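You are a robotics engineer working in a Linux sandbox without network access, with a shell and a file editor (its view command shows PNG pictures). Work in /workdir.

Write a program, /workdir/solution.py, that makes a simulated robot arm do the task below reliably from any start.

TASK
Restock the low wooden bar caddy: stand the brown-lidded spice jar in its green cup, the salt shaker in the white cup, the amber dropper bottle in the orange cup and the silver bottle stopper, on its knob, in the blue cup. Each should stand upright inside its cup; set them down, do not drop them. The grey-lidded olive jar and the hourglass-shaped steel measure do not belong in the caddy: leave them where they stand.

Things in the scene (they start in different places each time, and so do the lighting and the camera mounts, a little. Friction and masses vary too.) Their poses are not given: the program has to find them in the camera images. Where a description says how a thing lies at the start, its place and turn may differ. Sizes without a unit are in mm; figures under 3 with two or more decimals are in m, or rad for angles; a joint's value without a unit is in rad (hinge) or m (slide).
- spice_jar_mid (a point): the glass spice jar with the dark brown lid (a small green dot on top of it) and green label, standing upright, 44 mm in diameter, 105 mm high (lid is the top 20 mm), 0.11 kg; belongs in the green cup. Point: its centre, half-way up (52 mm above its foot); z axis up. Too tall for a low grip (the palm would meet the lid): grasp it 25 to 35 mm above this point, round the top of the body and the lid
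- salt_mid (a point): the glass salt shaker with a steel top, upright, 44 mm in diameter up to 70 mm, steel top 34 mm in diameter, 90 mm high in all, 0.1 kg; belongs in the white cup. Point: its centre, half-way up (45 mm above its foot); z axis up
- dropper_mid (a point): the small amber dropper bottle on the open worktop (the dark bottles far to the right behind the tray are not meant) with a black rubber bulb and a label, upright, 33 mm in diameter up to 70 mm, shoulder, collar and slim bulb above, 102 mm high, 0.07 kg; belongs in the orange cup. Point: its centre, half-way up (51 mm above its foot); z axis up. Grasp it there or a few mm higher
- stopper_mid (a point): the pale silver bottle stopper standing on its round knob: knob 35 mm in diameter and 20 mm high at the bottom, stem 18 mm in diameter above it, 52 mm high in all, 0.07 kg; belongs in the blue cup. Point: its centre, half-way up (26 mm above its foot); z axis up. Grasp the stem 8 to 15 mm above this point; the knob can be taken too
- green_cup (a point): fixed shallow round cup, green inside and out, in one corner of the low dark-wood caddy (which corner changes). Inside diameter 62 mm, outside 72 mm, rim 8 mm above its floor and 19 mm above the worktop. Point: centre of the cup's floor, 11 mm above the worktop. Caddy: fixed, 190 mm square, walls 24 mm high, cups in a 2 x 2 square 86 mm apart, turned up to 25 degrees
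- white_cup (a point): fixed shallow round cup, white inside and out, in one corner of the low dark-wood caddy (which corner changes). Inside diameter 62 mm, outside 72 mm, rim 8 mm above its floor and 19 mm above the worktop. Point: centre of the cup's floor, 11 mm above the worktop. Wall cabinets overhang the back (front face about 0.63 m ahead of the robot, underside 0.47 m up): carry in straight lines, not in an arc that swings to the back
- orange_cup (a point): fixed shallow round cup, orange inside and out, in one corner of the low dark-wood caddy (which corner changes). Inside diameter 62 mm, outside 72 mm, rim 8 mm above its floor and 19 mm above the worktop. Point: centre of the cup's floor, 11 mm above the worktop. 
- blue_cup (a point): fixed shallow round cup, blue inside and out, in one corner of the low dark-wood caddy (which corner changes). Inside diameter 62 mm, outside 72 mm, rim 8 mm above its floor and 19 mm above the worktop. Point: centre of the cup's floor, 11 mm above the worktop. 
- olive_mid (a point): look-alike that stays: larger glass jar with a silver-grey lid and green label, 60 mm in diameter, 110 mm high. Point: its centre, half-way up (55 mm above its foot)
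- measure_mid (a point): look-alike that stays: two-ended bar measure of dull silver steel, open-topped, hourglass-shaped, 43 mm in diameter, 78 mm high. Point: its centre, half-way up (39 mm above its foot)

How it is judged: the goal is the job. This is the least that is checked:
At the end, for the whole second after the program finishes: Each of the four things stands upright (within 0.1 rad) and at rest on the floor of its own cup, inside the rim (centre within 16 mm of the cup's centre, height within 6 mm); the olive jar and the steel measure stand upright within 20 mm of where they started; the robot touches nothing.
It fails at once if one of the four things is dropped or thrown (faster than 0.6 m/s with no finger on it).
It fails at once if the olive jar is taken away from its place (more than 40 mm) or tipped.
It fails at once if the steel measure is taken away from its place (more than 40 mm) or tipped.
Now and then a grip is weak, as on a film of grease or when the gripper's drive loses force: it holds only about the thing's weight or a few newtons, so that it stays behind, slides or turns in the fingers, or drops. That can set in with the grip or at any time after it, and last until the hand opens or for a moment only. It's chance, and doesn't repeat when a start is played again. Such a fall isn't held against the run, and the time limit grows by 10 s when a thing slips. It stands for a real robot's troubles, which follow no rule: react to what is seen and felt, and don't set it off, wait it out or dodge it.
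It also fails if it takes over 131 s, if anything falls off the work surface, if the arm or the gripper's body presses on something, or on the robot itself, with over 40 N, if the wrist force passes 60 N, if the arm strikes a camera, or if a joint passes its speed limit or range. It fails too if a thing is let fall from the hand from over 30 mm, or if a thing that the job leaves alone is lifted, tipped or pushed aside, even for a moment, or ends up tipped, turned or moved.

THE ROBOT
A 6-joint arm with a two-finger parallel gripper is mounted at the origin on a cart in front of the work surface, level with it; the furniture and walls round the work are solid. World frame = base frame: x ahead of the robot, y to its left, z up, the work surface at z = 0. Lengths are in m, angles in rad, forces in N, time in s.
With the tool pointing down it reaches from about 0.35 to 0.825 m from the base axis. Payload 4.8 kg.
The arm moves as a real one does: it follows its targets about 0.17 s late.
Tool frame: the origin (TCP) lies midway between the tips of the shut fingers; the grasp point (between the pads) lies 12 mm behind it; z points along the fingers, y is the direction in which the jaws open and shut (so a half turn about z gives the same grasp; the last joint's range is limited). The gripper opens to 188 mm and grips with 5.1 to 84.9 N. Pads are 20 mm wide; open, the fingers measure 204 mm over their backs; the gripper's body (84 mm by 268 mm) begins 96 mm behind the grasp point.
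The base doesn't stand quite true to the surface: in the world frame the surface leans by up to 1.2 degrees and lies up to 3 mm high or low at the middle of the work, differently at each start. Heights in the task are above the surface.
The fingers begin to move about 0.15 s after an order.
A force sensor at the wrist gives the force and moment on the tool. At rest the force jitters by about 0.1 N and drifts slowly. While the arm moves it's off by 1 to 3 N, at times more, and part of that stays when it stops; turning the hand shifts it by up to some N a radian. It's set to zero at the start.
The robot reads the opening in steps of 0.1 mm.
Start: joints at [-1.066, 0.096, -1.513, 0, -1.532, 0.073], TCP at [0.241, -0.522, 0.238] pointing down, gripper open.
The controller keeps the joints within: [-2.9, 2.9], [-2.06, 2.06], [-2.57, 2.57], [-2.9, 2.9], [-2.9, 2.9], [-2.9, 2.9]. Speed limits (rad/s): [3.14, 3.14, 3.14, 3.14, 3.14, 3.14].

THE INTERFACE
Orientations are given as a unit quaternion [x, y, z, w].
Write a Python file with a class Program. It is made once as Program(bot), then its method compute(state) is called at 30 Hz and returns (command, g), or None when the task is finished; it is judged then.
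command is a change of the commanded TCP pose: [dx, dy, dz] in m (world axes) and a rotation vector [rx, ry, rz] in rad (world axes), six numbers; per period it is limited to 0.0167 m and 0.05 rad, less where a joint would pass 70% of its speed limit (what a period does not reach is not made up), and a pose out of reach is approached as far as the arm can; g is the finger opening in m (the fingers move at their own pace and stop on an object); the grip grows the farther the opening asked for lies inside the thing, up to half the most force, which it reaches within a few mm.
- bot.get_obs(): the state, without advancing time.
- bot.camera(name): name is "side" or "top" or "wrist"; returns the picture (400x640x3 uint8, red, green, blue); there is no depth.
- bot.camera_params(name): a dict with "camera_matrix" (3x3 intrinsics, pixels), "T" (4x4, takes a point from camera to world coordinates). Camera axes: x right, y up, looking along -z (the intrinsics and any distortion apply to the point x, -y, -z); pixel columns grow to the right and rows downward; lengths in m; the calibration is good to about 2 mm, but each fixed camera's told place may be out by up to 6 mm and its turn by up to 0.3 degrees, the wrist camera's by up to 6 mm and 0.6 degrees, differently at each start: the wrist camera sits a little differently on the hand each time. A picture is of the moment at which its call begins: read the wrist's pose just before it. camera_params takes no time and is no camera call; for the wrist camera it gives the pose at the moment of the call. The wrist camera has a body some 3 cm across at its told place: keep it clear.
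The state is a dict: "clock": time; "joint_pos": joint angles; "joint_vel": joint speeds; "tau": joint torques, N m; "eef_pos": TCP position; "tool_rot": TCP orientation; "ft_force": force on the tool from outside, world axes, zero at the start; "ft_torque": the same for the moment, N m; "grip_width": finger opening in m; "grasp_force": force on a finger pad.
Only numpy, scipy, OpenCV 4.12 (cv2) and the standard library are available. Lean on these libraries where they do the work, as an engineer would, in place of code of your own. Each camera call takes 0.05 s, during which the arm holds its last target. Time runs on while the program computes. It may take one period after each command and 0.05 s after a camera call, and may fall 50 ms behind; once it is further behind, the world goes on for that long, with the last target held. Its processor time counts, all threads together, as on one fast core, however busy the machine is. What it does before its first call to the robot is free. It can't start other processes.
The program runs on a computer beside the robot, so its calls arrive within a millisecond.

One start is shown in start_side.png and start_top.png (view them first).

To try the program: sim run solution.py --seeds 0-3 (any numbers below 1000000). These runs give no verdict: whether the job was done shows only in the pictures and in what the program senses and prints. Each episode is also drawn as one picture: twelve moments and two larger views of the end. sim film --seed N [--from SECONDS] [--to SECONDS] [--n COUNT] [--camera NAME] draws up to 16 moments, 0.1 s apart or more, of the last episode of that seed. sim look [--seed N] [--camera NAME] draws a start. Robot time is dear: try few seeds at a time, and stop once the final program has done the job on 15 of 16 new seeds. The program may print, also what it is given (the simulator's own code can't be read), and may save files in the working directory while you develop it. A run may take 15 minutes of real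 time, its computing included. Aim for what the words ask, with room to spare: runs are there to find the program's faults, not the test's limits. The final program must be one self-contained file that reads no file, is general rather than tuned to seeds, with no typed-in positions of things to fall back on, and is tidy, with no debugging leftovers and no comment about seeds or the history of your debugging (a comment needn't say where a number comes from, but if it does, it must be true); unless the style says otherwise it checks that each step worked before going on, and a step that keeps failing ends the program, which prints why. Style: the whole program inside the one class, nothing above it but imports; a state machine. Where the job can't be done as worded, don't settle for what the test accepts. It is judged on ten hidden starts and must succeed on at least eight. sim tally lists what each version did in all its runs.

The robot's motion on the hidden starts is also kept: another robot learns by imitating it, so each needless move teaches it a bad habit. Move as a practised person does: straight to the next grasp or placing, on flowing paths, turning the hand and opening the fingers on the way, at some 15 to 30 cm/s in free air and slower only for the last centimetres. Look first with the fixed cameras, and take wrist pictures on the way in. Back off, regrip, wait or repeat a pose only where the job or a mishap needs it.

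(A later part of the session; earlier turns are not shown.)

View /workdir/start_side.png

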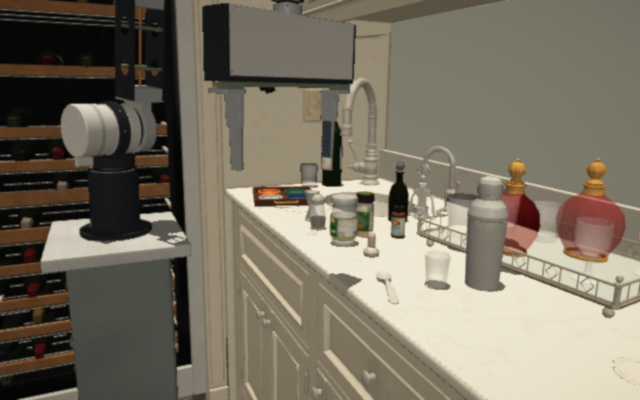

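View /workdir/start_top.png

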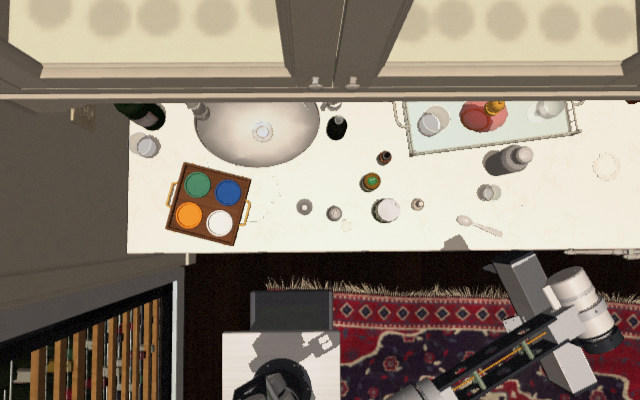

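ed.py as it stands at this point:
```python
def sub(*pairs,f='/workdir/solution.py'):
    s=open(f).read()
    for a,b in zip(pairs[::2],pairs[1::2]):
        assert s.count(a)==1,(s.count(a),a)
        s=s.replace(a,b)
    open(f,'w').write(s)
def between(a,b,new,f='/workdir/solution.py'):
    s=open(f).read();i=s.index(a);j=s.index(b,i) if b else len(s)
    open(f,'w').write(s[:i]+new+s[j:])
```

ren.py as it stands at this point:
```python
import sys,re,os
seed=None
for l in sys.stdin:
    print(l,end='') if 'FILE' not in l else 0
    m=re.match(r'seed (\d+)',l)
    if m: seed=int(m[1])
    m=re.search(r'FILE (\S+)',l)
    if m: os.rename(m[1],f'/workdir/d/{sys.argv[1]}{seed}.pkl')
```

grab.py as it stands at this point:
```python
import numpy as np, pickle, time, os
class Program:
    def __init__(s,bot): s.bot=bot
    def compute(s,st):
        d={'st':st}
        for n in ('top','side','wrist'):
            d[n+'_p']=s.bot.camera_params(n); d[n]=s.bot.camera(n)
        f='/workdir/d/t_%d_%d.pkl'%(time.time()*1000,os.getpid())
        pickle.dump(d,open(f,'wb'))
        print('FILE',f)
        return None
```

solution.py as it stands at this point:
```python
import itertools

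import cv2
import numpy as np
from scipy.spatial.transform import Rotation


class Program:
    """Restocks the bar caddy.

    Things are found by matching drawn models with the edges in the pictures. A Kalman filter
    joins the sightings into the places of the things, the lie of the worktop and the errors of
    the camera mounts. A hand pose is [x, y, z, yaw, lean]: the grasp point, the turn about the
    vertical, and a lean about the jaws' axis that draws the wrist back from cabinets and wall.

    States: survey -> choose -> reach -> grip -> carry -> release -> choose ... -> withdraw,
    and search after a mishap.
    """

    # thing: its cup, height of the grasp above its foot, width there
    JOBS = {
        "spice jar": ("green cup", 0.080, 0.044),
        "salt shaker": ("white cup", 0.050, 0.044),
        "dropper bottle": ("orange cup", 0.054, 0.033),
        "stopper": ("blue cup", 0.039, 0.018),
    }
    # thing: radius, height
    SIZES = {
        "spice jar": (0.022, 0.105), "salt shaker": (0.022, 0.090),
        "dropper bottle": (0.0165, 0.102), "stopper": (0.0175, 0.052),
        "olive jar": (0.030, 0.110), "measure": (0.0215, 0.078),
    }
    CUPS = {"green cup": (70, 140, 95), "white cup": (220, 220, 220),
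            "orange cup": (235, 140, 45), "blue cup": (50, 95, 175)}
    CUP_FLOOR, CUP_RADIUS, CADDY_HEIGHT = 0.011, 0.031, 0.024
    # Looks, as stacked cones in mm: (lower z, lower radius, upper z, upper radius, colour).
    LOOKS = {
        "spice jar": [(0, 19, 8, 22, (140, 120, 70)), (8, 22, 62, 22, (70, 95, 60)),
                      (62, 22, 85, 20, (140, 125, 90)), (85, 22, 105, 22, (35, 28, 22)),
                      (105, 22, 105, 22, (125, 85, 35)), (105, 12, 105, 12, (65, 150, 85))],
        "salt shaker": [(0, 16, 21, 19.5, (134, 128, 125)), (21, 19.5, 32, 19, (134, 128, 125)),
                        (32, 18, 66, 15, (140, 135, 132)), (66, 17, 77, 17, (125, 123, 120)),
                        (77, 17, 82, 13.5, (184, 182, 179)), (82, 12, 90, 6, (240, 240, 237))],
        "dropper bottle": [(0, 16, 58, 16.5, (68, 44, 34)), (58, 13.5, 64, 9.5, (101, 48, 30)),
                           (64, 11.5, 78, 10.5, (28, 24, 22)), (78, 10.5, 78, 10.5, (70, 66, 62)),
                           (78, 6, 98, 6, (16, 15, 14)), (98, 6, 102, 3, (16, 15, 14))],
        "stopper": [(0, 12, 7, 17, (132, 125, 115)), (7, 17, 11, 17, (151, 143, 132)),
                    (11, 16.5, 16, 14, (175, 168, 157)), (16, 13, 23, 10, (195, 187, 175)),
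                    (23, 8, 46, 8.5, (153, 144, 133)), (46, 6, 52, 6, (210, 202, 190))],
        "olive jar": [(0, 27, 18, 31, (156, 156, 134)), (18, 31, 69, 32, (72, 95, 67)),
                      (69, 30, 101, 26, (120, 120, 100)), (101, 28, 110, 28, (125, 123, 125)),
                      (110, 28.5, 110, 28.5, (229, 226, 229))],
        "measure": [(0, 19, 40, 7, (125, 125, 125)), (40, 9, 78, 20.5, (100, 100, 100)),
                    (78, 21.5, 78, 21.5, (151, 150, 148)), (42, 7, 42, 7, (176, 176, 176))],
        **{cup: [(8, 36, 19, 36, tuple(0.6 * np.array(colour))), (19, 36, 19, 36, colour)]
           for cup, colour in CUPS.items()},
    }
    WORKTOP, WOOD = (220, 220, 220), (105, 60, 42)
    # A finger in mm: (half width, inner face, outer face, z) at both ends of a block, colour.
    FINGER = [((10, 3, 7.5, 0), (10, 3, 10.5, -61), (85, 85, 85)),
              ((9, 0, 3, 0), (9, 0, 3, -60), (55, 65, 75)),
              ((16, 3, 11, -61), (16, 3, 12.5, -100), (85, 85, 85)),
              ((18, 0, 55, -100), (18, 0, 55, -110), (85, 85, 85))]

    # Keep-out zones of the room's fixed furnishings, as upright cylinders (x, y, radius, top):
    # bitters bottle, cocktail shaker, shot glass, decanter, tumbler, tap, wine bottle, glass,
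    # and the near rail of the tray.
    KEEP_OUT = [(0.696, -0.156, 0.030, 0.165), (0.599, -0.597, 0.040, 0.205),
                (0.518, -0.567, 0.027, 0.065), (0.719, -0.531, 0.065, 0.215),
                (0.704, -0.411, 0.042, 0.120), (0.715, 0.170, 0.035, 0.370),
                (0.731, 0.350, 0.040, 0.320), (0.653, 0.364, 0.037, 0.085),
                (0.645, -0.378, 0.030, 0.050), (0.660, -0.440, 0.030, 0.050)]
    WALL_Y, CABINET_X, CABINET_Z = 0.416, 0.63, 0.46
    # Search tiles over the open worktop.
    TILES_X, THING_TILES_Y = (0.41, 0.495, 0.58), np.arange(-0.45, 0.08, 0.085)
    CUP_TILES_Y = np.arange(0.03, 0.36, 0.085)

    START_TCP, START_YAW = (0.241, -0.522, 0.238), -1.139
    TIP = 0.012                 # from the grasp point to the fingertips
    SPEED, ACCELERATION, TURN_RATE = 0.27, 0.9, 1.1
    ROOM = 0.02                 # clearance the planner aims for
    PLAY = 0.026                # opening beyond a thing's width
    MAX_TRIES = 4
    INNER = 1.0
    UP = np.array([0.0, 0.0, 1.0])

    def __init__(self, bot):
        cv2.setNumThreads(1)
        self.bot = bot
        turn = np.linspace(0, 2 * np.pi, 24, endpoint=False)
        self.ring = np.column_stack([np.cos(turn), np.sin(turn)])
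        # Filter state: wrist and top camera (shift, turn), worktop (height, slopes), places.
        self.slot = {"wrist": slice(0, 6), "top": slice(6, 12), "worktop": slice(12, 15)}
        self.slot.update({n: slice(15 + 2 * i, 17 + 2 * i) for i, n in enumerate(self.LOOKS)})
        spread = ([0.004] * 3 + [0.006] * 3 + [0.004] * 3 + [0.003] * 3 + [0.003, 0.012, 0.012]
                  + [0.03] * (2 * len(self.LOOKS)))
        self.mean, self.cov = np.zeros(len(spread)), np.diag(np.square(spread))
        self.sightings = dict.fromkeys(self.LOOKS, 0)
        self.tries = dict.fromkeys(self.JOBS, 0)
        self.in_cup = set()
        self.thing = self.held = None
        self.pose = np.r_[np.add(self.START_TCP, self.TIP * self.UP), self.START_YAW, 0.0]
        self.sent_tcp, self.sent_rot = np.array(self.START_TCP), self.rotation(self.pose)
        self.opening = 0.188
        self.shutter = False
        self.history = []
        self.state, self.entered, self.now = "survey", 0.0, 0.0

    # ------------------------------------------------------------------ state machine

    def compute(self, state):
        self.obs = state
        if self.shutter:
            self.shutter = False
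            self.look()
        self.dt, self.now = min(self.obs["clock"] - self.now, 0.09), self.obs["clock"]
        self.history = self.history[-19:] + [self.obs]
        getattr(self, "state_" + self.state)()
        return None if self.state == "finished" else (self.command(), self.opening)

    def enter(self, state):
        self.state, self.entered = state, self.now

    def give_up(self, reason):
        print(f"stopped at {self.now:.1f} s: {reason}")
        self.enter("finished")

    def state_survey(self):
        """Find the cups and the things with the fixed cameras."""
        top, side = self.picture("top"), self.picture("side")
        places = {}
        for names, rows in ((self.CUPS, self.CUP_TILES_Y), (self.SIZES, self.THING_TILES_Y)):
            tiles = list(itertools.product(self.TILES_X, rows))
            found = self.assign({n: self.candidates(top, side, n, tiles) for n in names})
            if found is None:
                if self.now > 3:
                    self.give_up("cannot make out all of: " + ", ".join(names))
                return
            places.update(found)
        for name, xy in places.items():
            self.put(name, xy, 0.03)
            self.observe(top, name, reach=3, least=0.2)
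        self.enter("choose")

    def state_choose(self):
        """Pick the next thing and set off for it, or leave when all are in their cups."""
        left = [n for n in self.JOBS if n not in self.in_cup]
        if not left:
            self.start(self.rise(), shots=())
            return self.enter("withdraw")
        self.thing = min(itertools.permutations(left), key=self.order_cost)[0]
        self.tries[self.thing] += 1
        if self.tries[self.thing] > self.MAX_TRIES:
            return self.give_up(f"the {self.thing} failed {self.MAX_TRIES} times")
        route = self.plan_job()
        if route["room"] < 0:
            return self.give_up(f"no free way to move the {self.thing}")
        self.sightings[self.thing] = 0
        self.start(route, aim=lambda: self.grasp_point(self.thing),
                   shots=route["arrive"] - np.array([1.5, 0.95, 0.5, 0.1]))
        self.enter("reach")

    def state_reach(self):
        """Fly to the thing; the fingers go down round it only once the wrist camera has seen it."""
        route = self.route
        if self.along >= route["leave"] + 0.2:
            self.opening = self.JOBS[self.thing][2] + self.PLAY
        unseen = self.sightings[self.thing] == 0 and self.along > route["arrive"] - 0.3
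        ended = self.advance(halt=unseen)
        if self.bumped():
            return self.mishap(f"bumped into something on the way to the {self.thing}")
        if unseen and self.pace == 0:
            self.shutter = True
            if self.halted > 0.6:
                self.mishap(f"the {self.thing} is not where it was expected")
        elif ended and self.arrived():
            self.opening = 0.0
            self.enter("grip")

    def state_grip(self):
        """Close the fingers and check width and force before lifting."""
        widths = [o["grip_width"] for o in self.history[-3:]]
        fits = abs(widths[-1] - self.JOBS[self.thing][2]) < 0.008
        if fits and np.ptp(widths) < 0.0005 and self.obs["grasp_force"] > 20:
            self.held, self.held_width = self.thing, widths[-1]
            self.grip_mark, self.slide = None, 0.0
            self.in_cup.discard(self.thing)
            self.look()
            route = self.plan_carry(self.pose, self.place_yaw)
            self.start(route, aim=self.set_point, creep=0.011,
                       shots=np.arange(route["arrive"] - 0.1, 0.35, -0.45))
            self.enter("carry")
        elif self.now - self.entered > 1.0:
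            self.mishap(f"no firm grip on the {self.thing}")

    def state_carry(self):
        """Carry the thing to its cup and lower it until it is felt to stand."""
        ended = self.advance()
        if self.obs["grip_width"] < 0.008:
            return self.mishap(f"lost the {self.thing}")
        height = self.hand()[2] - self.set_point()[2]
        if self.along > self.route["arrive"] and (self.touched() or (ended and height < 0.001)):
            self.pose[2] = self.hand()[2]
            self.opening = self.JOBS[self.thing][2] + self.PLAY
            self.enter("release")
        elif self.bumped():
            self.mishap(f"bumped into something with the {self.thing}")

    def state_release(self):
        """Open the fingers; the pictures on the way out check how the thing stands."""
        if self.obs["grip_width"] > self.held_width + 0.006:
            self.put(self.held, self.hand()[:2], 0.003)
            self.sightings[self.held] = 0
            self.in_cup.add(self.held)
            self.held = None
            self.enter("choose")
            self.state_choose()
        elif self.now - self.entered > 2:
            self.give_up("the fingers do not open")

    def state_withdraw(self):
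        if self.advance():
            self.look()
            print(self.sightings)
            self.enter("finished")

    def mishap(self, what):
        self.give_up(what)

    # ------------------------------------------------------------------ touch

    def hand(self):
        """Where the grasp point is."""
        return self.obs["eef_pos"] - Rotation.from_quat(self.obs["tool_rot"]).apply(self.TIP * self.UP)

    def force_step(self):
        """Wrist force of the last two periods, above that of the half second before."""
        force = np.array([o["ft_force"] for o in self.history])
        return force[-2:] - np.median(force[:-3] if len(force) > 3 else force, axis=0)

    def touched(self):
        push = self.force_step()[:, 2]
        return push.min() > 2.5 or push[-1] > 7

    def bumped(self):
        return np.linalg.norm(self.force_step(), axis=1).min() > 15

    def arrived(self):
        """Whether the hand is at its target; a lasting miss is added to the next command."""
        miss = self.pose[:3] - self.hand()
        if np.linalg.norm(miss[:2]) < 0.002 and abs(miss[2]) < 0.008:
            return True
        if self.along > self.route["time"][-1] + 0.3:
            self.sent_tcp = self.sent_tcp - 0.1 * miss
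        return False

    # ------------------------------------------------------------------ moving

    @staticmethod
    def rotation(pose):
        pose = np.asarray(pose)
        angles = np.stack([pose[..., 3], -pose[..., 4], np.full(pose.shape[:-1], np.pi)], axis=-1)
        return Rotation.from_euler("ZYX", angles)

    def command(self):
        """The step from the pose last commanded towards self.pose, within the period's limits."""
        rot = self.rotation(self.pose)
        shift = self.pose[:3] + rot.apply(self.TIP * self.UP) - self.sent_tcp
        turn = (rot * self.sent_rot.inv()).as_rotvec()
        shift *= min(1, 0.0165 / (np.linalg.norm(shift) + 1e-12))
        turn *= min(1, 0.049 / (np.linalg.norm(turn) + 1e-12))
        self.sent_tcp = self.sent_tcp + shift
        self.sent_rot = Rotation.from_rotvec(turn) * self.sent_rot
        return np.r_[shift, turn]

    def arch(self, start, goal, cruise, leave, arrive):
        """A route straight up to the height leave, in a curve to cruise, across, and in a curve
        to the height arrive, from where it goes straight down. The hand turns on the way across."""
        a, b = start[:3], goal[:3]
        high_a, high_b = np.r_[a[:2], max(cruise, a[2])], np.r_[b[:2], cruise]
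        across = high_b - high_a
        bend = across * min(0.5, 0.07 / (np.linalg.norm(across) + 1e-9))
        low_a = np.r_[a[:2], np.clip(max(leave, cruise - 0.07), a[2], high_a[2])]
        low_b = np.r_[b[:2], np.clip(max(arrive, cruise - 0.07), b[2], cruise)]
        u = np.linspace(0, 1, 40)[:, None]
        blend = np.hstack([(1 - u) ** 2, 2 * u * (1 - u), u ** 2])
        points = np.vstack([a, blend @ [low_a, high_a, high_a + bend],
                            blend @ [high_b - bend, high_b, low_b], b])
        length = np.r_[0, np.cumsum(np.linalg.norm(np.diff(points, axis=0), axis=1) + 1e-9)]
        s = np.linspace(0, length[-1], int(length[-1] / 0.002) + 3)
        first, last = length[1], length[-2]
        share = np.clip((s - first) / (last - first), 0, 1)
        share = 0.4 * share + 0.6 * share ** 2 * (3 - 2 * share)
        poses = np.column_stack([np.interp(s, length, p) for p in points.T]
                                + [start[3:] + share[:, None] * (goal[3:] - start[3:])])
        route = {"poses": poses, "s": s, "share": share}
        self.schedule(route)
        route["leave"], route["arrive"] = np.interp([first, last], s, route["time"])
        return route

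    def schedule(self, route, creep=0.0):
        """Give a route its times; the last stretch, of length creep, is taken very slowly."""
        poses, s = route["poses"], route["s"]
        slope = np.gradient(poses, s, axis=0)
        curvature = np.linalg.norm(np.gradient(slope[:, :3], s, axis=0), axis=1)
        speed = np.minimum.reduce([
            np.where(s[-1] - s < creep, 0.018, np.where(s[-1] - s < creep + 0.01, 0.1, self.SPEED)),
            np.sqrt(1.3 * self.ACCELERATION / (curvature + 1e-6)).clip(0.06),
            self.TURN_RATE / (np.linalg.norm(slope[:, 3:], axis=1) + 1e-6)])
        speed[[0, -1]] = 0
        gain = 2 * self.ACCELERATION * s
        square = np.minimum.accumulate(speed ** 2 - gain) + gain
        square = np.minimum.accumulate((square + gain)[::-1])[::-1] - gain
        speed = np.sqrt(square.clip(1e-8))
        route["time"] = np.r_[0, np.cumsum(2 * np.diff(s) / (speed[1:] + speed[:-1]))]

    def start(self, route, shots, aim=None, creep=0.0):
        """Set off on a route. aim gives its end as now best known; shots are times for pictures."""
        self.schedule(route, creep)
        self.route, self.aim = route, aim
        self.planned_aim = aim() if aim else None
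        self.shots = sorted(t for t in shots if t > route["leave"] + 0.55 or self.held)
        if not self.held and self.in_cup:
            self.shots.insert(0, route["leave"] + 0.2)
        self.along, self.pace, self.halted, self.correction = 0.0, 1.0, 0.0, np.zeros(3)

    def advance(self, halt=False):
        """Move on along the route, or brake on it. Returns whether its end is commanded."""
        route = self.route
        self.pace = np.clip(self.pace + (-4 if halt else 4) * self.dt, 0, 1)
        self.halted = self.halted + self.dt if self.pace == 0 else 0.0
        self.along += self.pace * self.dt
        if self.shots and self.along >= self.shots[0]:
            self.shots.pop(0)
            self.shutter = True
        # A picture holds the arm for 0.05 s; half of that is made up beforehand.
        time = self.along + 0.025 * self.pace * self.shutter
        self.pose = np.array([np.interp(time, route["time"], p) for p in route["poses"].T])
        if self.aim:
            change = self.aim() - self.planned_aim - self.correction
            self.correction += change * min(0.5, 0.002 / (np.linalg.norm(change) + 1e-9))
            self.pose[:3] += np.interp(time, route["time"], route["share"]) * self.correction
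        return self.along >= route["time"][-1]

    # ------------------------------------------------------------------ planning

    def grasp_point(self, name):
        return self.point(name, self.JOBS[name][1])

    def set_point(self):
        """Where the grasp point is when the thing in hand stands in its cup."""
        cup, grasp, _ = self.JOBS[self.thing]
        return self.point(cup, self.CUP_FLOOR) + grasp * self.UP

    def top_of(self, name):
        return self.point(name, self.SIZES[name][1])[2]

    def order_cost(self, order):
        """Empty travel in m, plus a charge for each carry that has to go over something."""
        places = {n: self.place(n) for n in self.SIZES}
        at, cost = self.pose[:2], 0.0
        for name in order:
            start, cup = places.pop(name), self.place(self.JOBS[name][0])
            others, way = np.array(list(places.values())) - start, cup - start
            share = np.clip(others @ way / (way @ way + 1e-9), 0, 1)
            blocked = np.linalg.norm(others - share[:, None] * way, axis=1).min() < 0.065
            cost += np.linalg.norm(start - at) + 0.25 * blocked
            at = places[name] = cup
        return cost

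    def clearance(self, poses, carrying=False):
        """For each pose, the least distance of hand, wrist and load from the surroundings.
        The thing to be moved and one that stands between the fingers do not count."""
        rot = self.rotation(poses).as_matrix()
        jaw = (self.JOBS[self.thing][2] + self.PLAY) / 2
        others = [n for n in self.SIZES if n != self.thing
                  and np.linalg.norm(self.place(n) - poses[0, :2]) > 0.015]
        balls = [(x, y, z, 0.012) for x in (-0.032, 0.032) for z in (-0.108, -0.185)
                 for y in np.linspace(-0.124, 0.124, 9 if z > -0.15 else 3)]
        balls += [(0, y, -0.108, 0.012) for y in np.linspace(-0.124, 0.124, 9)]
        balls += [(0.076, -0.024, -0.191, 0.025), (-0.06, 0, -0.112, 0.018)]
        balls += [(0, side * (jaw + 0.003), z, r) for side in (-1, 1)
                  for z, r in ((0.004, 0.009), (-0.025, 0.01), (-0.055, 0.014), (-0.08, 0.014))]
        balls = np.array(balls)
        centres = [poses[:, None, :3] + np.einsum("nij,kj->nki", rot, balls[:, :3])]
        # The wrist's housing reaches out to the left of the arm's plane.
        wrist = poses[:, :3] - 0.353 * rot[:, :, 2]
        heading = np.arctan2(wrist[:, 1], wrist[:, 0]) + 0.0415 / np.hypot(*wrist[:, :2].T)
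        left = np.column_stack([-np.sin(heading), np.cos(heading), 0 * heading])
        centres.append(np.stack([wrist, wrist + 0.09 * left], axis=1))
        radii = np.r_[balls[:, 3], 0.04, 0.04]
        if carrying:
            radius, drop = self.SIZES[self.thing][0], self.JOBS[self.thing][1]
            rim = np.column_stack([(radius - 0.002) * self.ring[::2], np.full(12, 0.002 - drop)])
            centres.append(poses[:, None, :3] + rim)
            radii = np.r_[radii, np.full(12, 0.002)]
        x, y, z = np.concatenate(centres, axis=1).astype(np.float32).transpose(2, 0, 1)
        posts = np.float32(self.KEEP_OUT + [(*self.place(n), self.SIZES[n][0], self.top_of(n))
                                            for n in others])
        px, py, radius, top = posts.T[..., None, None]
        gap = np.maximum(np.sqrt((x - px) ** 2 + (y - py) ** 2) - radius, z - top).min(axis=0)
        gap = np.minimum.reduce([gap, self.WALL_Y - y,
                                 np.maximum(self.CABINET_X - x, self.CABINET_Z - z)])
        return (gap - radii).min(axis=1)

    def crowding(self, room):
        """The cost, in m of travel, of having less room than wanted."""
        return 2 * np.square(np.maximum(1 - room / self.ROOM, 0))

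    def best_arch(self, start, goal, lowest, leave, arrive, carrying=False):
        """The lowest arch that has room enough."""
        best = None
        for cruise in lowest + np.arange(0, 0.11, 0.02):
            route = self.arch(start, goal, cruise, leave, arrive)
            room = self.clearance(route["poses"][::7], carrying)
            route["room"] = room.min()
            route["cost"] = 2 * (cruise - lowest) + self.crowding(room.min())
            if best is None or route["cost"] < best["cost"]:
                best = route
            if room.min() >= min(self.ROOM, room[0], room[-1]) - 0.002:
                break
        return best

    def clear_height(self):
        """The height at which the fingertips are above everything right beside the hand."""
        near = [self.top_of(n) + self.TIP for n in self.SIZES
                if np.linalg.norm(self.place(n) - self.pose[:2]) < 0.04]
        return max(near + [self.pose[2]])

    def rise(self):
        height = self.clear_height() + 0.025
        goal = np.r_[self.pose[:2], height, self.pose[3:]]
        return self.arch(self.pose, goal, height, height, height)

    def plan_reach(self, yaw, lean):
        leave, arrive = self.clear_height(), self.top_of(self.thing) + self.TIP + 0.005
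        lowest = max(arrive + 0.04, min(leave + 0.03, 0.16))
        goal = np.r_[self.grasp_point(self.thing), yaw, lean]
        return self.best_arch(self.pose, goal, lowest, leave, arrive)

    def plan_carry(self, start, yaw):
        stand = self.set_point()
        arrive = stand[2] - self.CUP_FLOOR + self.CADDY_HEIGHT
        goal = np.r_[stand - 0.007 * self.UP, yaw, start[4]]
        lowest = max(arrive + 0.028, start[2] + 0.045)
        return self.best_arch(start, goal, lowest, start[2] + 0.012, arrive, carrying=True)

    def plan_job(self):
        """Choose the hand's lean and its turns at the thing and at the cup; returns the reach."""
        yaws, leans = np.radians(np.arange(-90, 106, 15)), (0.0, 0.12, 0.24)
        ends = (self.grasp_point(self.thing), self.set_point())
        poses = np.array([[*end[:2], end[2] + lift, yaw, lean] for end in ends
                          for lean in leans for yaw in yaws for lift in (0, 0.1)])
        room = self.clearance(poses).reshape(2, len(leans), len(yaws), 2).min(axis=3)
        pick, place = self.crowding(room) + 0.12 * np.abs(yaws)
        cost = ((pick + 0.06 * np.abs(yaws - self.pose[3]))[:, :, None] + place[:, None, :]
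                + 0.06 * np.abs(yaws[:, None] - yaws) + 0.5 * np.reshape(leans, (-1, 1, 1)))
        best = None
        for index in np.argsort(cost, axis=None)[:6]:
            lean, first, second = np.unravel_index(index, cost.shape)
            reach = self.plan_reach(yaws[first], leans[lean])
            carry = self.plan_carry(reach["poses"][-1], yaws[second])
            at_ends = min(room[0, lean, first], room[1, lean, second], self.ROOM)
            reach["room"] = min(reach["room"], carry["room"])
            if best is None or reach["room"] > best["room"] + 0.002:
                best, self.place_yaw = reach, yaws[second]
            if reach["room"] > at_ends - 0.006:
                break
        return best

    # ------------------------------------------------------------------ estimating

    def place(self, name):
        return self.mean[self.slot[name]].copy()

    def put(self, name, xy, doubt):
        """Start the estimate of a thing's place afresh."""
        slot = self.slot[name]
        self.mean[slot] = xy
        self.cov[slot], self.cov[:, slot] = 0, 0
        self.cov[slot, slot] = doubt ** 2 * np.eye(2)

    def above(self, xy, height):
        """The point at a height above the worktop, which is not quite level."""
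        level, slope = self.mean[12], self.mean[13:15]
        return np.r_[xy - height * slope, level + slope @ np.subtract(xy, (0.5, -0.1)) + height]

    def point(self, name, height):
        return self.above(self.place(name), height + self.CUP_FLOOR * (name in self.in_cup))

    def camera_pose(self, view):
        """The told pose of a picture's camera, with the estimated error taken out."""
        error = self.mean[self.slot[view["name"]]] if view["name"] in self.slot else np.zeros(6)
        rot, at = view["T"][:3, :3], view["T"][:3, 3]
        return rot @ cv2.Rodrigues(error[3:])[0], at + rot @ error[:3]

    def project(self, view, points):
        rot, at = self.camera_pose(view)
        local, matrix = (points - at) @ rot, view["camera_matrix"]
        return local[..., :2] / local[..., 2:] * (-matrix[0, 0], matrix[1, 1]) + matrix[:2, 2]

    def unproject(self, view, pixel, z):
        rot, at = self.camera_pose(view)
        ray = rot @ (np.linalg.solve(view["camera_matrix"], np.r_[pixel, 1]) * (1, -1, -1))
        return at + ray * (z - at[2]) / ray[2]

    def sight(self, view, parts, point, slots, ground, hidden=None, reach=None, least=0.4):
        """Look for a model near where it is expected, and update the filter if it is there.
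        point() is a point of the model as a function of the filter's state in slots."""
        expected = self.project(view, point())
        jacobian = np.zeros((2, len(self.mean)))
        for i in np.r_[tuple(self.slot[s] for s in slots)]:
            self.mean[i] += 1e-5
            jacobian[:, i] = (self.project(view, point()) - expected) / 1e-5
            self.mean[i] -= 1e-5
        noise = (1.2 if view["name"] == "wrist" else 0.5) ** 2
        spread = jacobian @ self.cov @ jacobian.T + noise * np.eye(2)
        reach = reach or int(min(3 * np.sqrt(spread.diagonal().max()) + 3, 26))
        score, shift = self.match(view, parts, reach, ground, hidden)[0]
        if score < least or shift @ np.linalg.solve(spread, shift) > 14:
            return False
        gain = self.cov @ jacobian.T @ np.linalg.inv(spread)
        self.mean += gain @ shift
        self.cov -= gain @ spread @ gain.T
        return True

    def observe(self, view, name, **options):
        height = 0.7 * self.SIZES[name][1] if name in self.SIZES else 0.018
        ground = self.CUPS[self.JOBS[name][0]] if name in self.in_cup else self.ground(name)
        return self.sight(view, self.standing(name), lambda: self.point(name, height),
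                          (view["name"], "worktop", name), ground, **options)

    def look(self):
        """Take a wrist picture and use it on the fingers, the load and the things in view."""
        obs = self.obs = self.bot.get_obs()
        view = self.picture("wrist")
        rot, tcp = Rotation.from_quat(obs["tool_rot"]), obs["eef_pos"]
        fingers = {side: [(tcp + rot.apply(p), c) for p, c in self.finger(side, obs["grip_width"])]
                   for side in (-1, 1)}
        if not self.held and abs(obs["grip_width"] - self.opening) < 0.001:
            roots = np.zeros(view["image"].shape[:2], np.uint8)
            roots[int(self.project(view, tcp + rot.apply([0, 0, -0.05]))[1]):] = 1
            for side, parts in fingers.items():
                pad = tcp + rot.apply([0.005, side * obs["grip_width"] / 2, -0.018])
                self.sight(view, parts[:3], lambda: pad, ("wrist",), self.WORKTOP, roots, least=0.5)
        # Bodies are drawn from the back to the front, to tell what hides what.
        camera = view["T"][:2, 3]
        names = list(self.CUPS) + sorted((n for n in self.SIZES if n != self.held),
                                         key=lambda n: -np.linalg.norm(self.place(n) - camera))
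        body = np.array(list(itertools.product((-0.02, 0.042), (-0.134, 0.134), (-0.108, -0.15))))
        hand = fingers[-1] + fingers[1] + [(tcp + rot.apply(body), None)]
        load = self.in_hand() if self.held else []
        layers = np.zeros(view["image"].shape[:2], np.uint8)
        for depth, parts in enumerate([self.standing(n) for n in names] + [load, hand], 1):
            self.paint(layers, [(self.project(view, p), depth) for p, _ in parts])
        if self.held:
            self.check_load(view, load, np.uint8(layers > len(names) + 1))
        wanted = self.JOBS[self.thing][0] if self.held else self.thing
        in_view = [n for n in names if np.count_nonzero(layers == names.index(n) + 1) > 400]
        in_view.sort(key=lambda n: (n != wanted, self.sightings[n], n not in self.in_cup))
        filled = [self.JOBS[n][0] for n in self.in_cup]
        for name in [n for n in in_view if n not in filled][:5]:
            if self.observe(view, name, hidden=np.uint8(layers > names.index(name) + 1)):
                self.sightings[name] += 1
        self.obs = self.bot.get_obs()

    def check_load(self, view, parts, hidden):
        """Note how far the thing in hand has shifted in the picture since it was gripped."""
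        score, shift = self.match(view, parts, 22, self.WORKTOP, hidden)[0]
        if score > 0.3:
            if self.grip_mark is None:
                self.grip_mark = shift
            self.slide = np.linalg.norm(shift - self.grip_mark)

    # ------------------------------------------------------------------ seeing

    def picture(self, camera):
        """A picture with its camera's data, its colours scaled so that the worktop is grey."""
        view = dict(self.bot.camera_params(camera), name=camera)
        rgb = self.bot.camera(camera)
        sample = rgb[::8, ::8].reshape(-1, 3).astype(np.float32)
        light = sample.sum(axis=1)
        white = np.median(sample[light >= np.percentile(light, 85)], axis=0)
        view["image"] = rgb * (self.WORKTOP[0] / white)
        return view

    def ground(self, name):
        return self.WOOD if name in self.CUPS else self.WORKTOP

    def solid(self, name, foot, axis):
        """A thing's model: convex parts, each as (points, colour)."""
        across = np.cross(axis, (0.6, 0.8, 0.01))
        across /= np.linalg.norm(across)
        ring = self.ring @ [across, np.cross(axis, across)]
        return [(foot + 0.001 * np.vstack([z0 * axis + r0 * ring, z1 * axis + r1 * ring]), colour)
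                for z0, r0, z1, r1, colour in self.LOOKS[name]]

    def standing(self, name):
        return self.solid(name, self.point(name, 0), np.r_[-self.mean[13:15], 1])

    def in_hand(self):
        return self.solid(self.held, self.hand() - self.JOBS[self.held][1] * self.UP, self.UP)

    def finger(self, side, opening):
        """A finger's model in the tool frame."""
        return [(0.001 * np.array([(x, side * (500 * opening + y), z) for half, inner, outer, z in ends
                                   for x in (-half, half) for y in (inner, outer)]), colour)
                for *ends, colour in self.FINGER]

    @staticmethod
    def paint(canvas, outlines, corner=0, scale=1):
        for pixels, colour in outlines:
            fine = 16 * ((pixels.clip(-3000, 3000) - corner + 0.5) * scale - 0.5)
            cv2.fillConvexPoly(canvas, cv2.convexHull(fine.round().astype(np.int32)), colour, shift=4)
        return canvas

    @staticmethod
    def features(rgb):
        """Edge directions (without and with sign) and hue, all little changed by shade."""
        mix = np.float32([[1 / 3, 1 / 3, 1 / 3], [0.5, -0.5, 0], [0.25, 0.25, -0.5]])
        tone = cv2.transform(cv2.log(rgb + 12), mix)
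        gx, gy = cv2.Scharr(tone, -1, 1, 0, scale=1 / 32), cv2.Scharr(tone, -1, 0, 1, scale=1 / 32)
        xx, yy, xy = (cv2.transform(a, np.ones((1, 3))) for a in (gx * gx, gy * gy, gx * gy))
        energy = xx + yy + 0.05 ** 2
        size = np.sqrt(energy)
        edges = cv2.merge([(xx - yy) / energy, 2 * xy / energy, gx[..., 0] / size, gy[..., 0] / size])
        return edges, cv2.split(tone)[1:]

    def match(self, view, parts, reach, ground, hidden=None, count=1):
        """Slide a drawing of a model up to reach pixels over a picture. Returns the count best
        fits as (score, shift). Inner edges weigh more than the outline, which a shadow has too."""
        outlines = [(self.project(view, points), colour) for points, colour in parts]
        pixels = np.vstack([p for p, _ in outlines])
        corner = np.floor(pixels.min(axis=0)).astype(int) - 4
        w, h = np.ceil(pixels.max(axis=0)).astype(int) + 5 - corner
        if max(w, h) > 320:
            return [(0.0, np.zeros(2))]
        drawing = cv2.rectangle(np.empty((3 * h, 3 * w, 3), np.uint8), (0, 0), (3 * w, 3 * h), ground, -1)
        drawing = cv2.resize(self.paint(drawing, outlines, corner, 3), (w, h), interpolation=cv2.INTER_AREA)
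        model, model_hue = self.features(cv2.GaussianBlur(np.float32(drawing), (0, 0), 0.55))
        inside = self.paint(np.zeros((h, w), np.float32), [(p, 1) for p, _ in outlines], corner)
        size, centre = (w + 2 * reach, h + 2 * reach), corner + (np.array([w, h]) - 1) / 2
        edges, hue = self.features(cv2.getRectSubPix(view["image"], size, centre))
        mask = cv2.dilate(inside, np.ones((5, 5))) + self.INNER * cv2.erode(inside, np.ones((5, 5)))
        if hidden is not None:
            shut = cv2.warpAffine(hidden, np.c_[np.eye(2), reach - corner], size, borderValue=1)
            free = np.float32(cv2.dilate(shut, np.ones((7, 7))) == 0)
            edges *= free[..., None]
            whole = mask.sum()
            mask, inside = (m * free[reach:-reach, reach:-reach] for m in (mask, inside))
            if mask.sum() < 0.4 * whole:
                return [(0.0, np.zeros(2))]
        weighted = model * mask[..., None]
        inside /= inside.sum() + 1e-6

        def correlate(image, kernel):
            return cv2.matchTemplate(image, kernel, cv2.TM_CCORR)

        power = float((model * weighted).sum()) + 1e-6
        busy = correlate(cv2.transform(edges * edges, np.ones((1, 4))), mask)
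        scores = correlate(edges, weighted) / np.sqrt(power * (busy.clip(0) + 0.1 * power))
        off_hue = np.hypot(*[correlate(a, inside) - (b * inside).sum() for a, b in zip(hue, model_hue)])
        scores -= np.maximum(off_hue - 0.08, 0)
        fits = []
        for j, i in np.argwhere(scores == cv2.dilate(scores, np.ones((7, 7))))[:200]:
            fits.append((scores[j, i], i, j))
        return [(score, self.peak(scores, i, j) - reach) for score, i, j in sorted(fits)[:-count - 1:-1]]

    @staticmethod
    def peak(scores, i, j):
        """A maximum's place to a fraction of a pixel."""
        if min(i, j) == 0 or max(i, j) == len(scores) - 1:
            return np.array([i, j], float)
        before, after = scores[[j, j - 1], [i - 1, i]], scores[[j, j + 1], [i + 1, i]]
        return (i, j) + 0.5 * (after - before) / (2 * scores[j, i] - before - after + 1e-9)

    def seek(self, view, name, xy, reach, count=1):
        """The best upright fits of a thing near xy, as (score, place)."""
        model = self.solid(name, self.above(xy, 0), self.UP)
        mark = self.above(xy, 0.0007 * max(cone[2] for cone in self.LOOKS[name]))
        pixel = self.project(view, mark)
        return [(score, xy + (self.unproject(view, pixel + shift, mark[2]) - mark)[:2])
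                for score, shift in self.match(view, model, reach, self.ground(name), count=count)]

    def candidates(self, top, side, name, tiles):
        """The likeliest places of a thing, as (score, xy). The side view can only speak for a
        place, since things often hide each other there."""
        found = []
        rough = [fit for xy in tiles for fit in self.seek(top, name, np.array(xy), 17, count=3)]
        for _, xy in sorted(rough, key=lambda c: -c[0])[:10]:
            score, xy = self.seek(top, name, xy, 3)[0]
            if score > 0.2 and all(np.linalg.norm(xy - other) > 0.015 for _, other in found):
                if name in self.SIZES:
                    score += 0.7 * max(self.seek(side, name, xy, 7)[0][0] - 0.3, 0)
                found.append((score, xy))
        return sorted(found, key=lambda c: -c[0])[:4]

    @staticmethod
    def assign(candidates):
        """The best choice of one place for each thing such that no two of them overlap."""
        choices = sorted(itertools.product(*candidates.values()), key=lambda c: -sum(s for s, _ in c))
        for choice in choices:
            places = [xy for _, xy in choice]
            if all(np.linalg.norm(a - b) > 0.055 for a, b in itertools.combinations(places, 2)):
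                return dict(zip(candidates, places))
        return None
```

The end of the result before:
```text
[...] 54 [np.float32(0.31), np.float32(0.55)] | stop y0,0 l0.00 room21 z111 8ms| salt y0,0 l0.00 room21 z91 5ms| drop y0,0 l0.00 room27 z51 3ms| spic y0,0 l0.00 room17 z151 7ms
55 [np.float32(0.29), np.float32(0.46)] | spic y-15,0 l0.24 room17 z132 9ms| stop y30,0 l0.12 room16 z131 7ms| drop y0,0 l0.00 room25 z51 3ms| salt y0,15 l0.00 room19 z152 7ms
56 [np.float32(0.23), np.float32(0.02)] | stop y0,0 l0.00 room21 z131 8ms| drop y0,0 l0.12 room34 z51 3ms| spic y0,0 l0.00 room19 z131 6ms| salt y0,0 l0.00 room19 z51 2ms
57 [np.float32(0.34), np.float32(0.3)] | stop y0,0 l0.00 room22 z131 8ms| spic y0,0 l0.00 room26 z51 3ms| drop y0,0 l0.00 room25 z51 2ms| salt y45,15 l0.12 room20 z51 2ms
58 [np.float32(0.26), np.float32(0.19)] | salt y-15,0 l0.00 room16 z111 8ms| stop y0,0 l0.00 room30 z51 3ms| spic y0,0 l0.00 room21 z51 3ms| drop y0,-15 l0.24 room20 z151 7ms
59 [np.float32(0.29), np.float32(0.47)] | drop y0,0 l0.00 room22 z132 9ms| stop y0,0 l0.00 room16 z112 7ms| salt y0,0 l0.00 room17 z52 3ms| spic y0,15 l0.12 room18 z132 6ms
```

```bash
cd /workdir; python3 - <<'E'
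from ed import *
sub(" + self.INNER * cv2.erode(inside, np.ones((5, 5)))","","\n    INNER = 1.0","",
"fits as (score, shift). Inner edges weigh more than the outline, which a shadow has too.","fits as (score, shift).",
"        weighted = model * mask[..., None]\n","        model *= mask[..., None]\n","(model * weighted).sum()","np.square(model).sum()","correlate(edges, weighted)","correlate(edges, model)")
E
cat > devtail.py <<'E'

import pickle, time, os
Base=Program
class Program(Base):
    def __init__(s,bot):
        super().__init__(bot); s.L=[]; s.P=[]; s.M=[]; s.tag=None; s.saved=False
    def picture(s,c):
        st=s.bot.get_obs(); v=super().picture(c)
        s.P.append(dict(t=st['clock'],st=st,view={k:x for k,x in v.items() if k!='image'},img=v['image'],state=s.state,thing=s.thing,held=s.held,mean=s.mean.copy(),cov=s.cov.copy(),in_cup=set(s.in_cup),m=[]))
        return v
    def observe(s,view,name,**k):
        s.tag=name; r=super().observe(view,name,**k); s.tag=None; return r
    def check_load(s,*a):
        s.tag='load'; r=super().check_load(*a); s.tag=None; return r
    def match(s,view,parts,reach,ground,hidden=None,count=1):
        r=super().match(view,parts,reach,ground,hidden,count)
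        if view['name']=='wrist': s.P[-1]['m'].append((s.tag or 'finger',float(r[0][0]),r[0][1],reach,[s.project(view,p) for p,_ in parts]))
        return r
    def enter(s,st):
        super().enter(st)
    def compute(s,st):
        t=time.process_time()
        try: o=super().compute(st)
        except Exception:
            import traceback; print(traceback.format_exc()); o=None
        s.L.append(dict(st=s.obs,state=s.state,thing=s.thing,pose=s.pose.copy(),g=s.opening,cpu=time.process_time()-t,mean=s.mean.copy(),slide=getattr(s,'slide',0),hand=s.hand(),sp=s.set_point() if s.thing else None))
        if o is None:
            for c in('top','side'): s.picture(c)
            for p in s.P: p['img']=np.clip(p['img']*(200/220),0,255).astype(np.uint8)
            f='/workdir/d/t_%d_%d.pkl'%(time.time()*1000,os.getpid()); pickle.dump((s.L,s.P),open(f,'wb')); print('FILE',f)
        return o
E
cat > run.sh <<'E'
cd /workdir; cat solution.py devtail.py $2 > dev.py; sim run dev.py --seeds $1 | python3 ren.py r
E
cat > an.py <<'E'
import pickle,sys,numpy as np,cv2
np.set_printoptions(precision=1,suppress=True,linewidth=200)
def ld(s): return pickle.load(open(f'/workdir/d/r{s}.pkl','rb'))
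def summary(s):
    L,P=ld(s);print('== seed',s,'max cpu %.0f ms'%(1000*max(l['cpu'] for l in L[1:])),'first %.2f'%L[0]['cpu'])
    for i,(a,b) in enumerate(zip(L,L[1:])):
        if a['state']!=b['state']:
            st=b['st'];x=''
            if b['state']=='release': x='h %.1f xy %s Fmax %.1f'%(1000*(b['hand']-b['sp'])[2],1000*(b['hand']-b['sp'])[:2],max(l['st']['ft_force'][2] for l in L[i:i+12]))
            print('%.2f'%st['clock'],b['state'],b['thing'],'w %.1f f %.1f'%(st['grip_width']*1000,st['grasp_force']),x)
def pics(s):
    L,P=ld(s)
    for p in P:
        if p['view']['name']=='wrist': print('%.2f'%p['t'],p['state'],(p['thing'] or '')[:4],' '.join('%s %.2f%s'%(m[0][:4],m[1],m[2]) for m in p['m']))
def sheet(s,idx,f='m0.png',sc=.75):
    L,P=ld(s);P=[p for p in P if p['view']['name']=='wrist'];o=[]
    for i in idx:
        p=P[i];im=p['img'][...,::-1].copy()
        for n,score,sh,r,out in p['m']:
            if score==0: continue
            for u in out[-2:]: cv2.polylines(im,[cv2.convexHull(((u+sh)*16).astype(np.int32))],True,(0,255,0) if score>.4 else (0,0,255),1,cv2.LINE_AA,4)
        cv2.putText(im,'%.2f %s'%(p['t'],p['state']),(5,390),0,.8,(0,255,255),2);o.append(cv2.resize(im,None,fx=sc,fy=sc,interpolation=cv2.INTER_AREA))
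    while len(o)%4:o.append(o[0]*0)
    cv2.imwrite(f,np.vstack([np.hstack(o[i:i+4]) for i in range(0,len(o),4)]))
if __name__=='__main__':
    for s in sys.argv[2:]:
        if 's' in sys.argv[1]: summary(s)
        if 'p' in sys.argv[1]: pics(s)
E
bash run.sh 0; python3 an.py sp 0
```

```text
seed 0: ran (27.77 s, 0.72 s of it while the program computed)
  peaks (forces smoothed over 0.04 s; joint_speed as a share of its limit): {'wrist_N': 10.74, 'joint_speed': 0.22}
  printed:
    {'spice jar': 3, 'salt shaker': 0, 'dropper bottle': 5, 'stopper': 14, 'olive jar': 18, 'measure': 13, 'green cup': 13, 'white cup': 18, 'orange cup': 6, 'blue cup': 2}
seed 0 drawn, picture: /workdir/pics/film_65_0.png
1 run
== seed 0 max cpu 51 ms first 0.79
0.85 reach stopper w 188.1 f 0.0 
3.05 grip stopper w 44.0 f 0.0 
3.50 carry stopper w 15.7 f 42.1 
7.35 release stopper w 15.7 f 42.3 h 2.2 xy [ 0.9 -0.5] Fmax 11.3
7.58 reach dropper bottle w 27.1 f 0.0 
10.47 grip dropper bottle w 59.0 f 0.0 
10.92 carry dropper bottle w 31.3 f 42.5 
13.68 release dropper bottle w 31.3 f 42.5 h 1.3 xy [-0.5  0.2] Fmax 10.8
13.92 reach spice jar w 42.7 f 0.0 
16.85 grip spice jar w 70.0 f 0.0 
17.30 carry spice jar w 43.1 f 42.4 
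20.13 release spice jar w 43.1 f 42.4 h -0.8 xy [0.2 1.4] Fmax 9.6
20.37 reach salt shaker w 54.6 f 0.0 
22.37 grip salt shaker w 70.0 f 0.0 
22.82 carry salt shaker w 37.6 f 41.9 
25.45 release salt shaker w 37.6 f 42.7 h -0.1 xy [-0.1  1.6] Fmax 5.6
25.68 withdraw salt shaker w 49.1 f 0.0 
26.37 finished salt shaker w 70.0 f 0.0 
1.85 reach stop stop 0.62[2.8 6.2] oliv 0.49[-3.3  5.4]
2.27 reach stop fing 0.00[0. 0.] fing 0.00[0. 0.] stop 0.69[ 0.3 -1.7] oliv 0.47[1. 1.]
3.45 grip stop load 0.00[0. 0.] oliv 0.00[0. 0.]
3.87 carry stop load 0.00[0. 0.] oliv 0.00[0. 0.]
4.32 carry stop load 0.00[0. 0.] oliv 0.54[0.3 0.3]
4.77 carry stop load 0.00[0. 0.] salt 0.62[-1.9  3.6] drop 0.00[0. 0.] oliv 0.65[ 0.7 -1.7]
5.22 carry stop load 0.00[0. 0.] gree 0.62[2.8 2.8] whit 0.71[0.1 2.2] meas 0.00[0. 0.] drop 0.74[-0.8 -2. ] salt 0.51[ 2.  -1.6]
5.67 carry stop load 0.00[0. 0.] blue 0.00[0. 0.] meas 0.81[-0.1 -0.2] gree 0.57[ 0.5 -0.1] whit 0.69[0.6 0.5] drop 0.68[-1.7 -0.7]
6.12 carry stop load 0.00[0. 0.] blue 0.66[1.1 0.2] oran 0.00[0. 0.] meas 0.58[ 0.2 -0. ] gree 0.50[ 0.  -0.4] whit 0.71[ 0.3 -0.1]
6.57 carry stop load 0.00[0. 0.] blue 0.56[0.7 0.1] oran 0.00[0. 0.] salt 0.70[-1.7 -0.3] meas 0.68[ 1.  -0.2] gree 0.57[ 0.5 -0.5]
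8.08 reach drop fing 0.00[0. 0.] fing 0.00[0. 0.] stop 0.65[ 0.2 -3.3] oran 0.00[0. 0.] whit 0.69[ 0.6 -0.1] meas 0.00[0. 0.] gree 0.58[ 0.4 -0.1]
8.47 reach drop fing 0.00[0. 0.] fing 0.00[0. 0.] oran 0.70[ 1.5 -0.7] stop 0.67[ 0.7 -0.2] salt 0.67[ 3.1 -0.5] meas 0.64[0. 0.] whit 0.71[ 0.1 -0. ]
9.02 reach drop fing 0.00[0. 0.] fing 0.00[0. 0.] drop 0.65[-0.2  0. ] oran 0.51[0.8 0.5] stop 0.67[ 0.3 -0. ] oliv 0.42[-0.1 -0.9] salt 0.55[ 1.3 -0.4]
9.47 reach drop fing 0.00[0. 0.] fing 0.00[0. 0.] drop 0.70[ 0.2 -0.2] oran 0.48[0.7 0.5] stop 0.68[1.2 0. ] meas 0.72[-0.1  0.1] gree 0.59[0. 0.]
9.85 reach drop fing 0.00[0. 0.] fing 0.00[0. 0.] drop 0.73[ 0.6 -0.1] oran 0.00[0. 0.] meas 0.71[-0.1  0.2] salt 0.58[-0.1  0.2] oliv 0.50[-0.6 -0.3]
10.87 grip drop load 0.00[0. 0.] meas 0.00[0. 0.] salt 0.47[-3.4  1.9] oliv 0.17[ 0.2 -2. ]
11.62 carry drop load 0.00[0. 0.] oran 0.00[0. 0.] gree 0.00[0. 0.] meas 0.66[0.1 0.1] oliv 0.52[ 0.1 -1. ] salt 0.53[0.5 0.1]
12.07 carry drop load 0.00[0. 0.] oran 0.47[ 0.4 -0.1] spic 0.00[0. 0.] stop 0.68[0.8 0.1] whit 0.67[-0.1  0.1] gree 0.58[ 0.2 -0. ]
12.52 carry drop load 0.00[0. 0.] oran 0.45[ 0.2 -0.2] spic 0.00[0. 0.] stop 0.67[-0.3 -0.1] whit 0.69[0.2 0.1] gree 0.53[ 0.  -0.1]
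12.97 carry drop load 0.00[0. 0.] oran 0.48[ 0.6 -0.1] stop 0.70[-0.5 -0. ] whit 0.70[0.2 0. ] meas 0.60[0.1 0.1] gree 0.51[-0.1 -0.2]
14.55 reach spic fing 0.00[0. 0.] fing 0.00[0. 0.] drop 0.67[ 0.3 -0.7] stop 0.68[-0.4 -0.2] whit 0.68[0.2 0. ] salt 0.62[2.4 0. ] meas 0.61[0. 0.]
15.17 reach spic fing 0.00[0. 0.] fing 0.00[0. 0.] spic 0.54[0.2 0.1] drop 0.56[1.5 0.1] oliv 0.41[-0.3  0.1] stop 0.68[0. 0.] gree 0.53[ 0.2 -0.1]
15.62 reach spic fing 0.00[0. 0.] fing 0.00[0. 0.] spic 0.58[0.7 0.5] drop 0.46[1.3 0.5] oliv 0.48[-0.2  0.2] whit 0.78[-0.4 -0. ] meas 0.80[0.3 0.1]
16.00 reach spic fing 0.00[0. 0.] fing 0.00[0. 0.] spic 0.63[-0.1  0.3] salt 0.59[ 0.9 -0.3] oliv 0.57[0.5 0.3] gree 0.00[0. 0.] meas 0.68[0.2 0.1]
17.25 grip spic load 0.00[0. 0.] salt 0.50[-0.6 -0.8] oliv 0.00[0. 0.] meas 0.00[0. 0.]
18.00 carry spic load 0.00[0. 0.] gree 0.00[0. 0.] oliv 0.61[0.4 0.3] meas 0.69[0.1 0.1] salt 0.60[ 0.7 -0.1]
18.45 carry spic load 0.00[0. 0.] gree 0.59[0.2 0.1] drop 0.51[0.7 0. ] stop 0.68[0.5 0.2] whit 0.68[-0.1  0.1] oliv 0.52[-0.2  0. ]
18.90 carry spic load 0.00[0. 0.] gree 0.57[ 0.  -0.1] drop 0.50[-0.1 -0. ] stop 0.67[-0.2 -0.1] whit 0.71[0.  0.1] oliv 0.50[-0.7 -0.1]
19.35 carry spic load 0.00[0. 0.] gree 0.54[0.2 0.2] stop 0.69[-0.4 -0.1] whit 0.69[0.1 0.1] salt 0.51[1.3 0.4] meas 0.59[0.1 0.1]
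20.93 reach salt fing 0.00[0. 0.] fing 0.00[0. 0.] salt 0.54[2.5 0.2] spic 0.53[ 0.2 -1.7] whit 0.67[0.2 0.1] meas 0.00[0. 0.]
21.62 reach salt fing 0.00[0. 0.] fing 0.00[0. 0.] salt 0.50[0.2 0.3] spic 0.00[0. 0.] oliv 0.51[-1.2 -0.2] meas 0.00[0. 0.] whit 0.68[0.  0.6]
22.77 grip salt load 0.00[0. 0.] oliv 0.43[-1.6 -0.3]
23.22 carry salt load 0.00[0. 0.] whit 0.00[0. 0.] oliv 0.48[-0.9 -0.1]
23.67 carry salt load 0.00[0. 0.] whit 0.68[-0.   0.1] spic 0.49[-1.   0.4] meas 0.00[0. 0.] oliv 0.54[-0.7 -0.2]
24.12 carry salt load 0.00[0. 0.] whit 0.73[-0.1 -0. ] spic 0.53[-0.  0.] stop 0.74[-0.6 -0.2] meas 0.00[0. 0.] oliv 0.50[-0.4 -0.3]
24.57 carry salt load 0.00[0. 0.] whit 0.74[ 0.2 -0.2] spic 0.00[0. 0.] stop 0.76[-0.6 -0.3]
26.32 withdraw salt fing 0.00[0. 0.] fing 0.00[0. 0.] salt 0.37[-0.1 -0.6]
```

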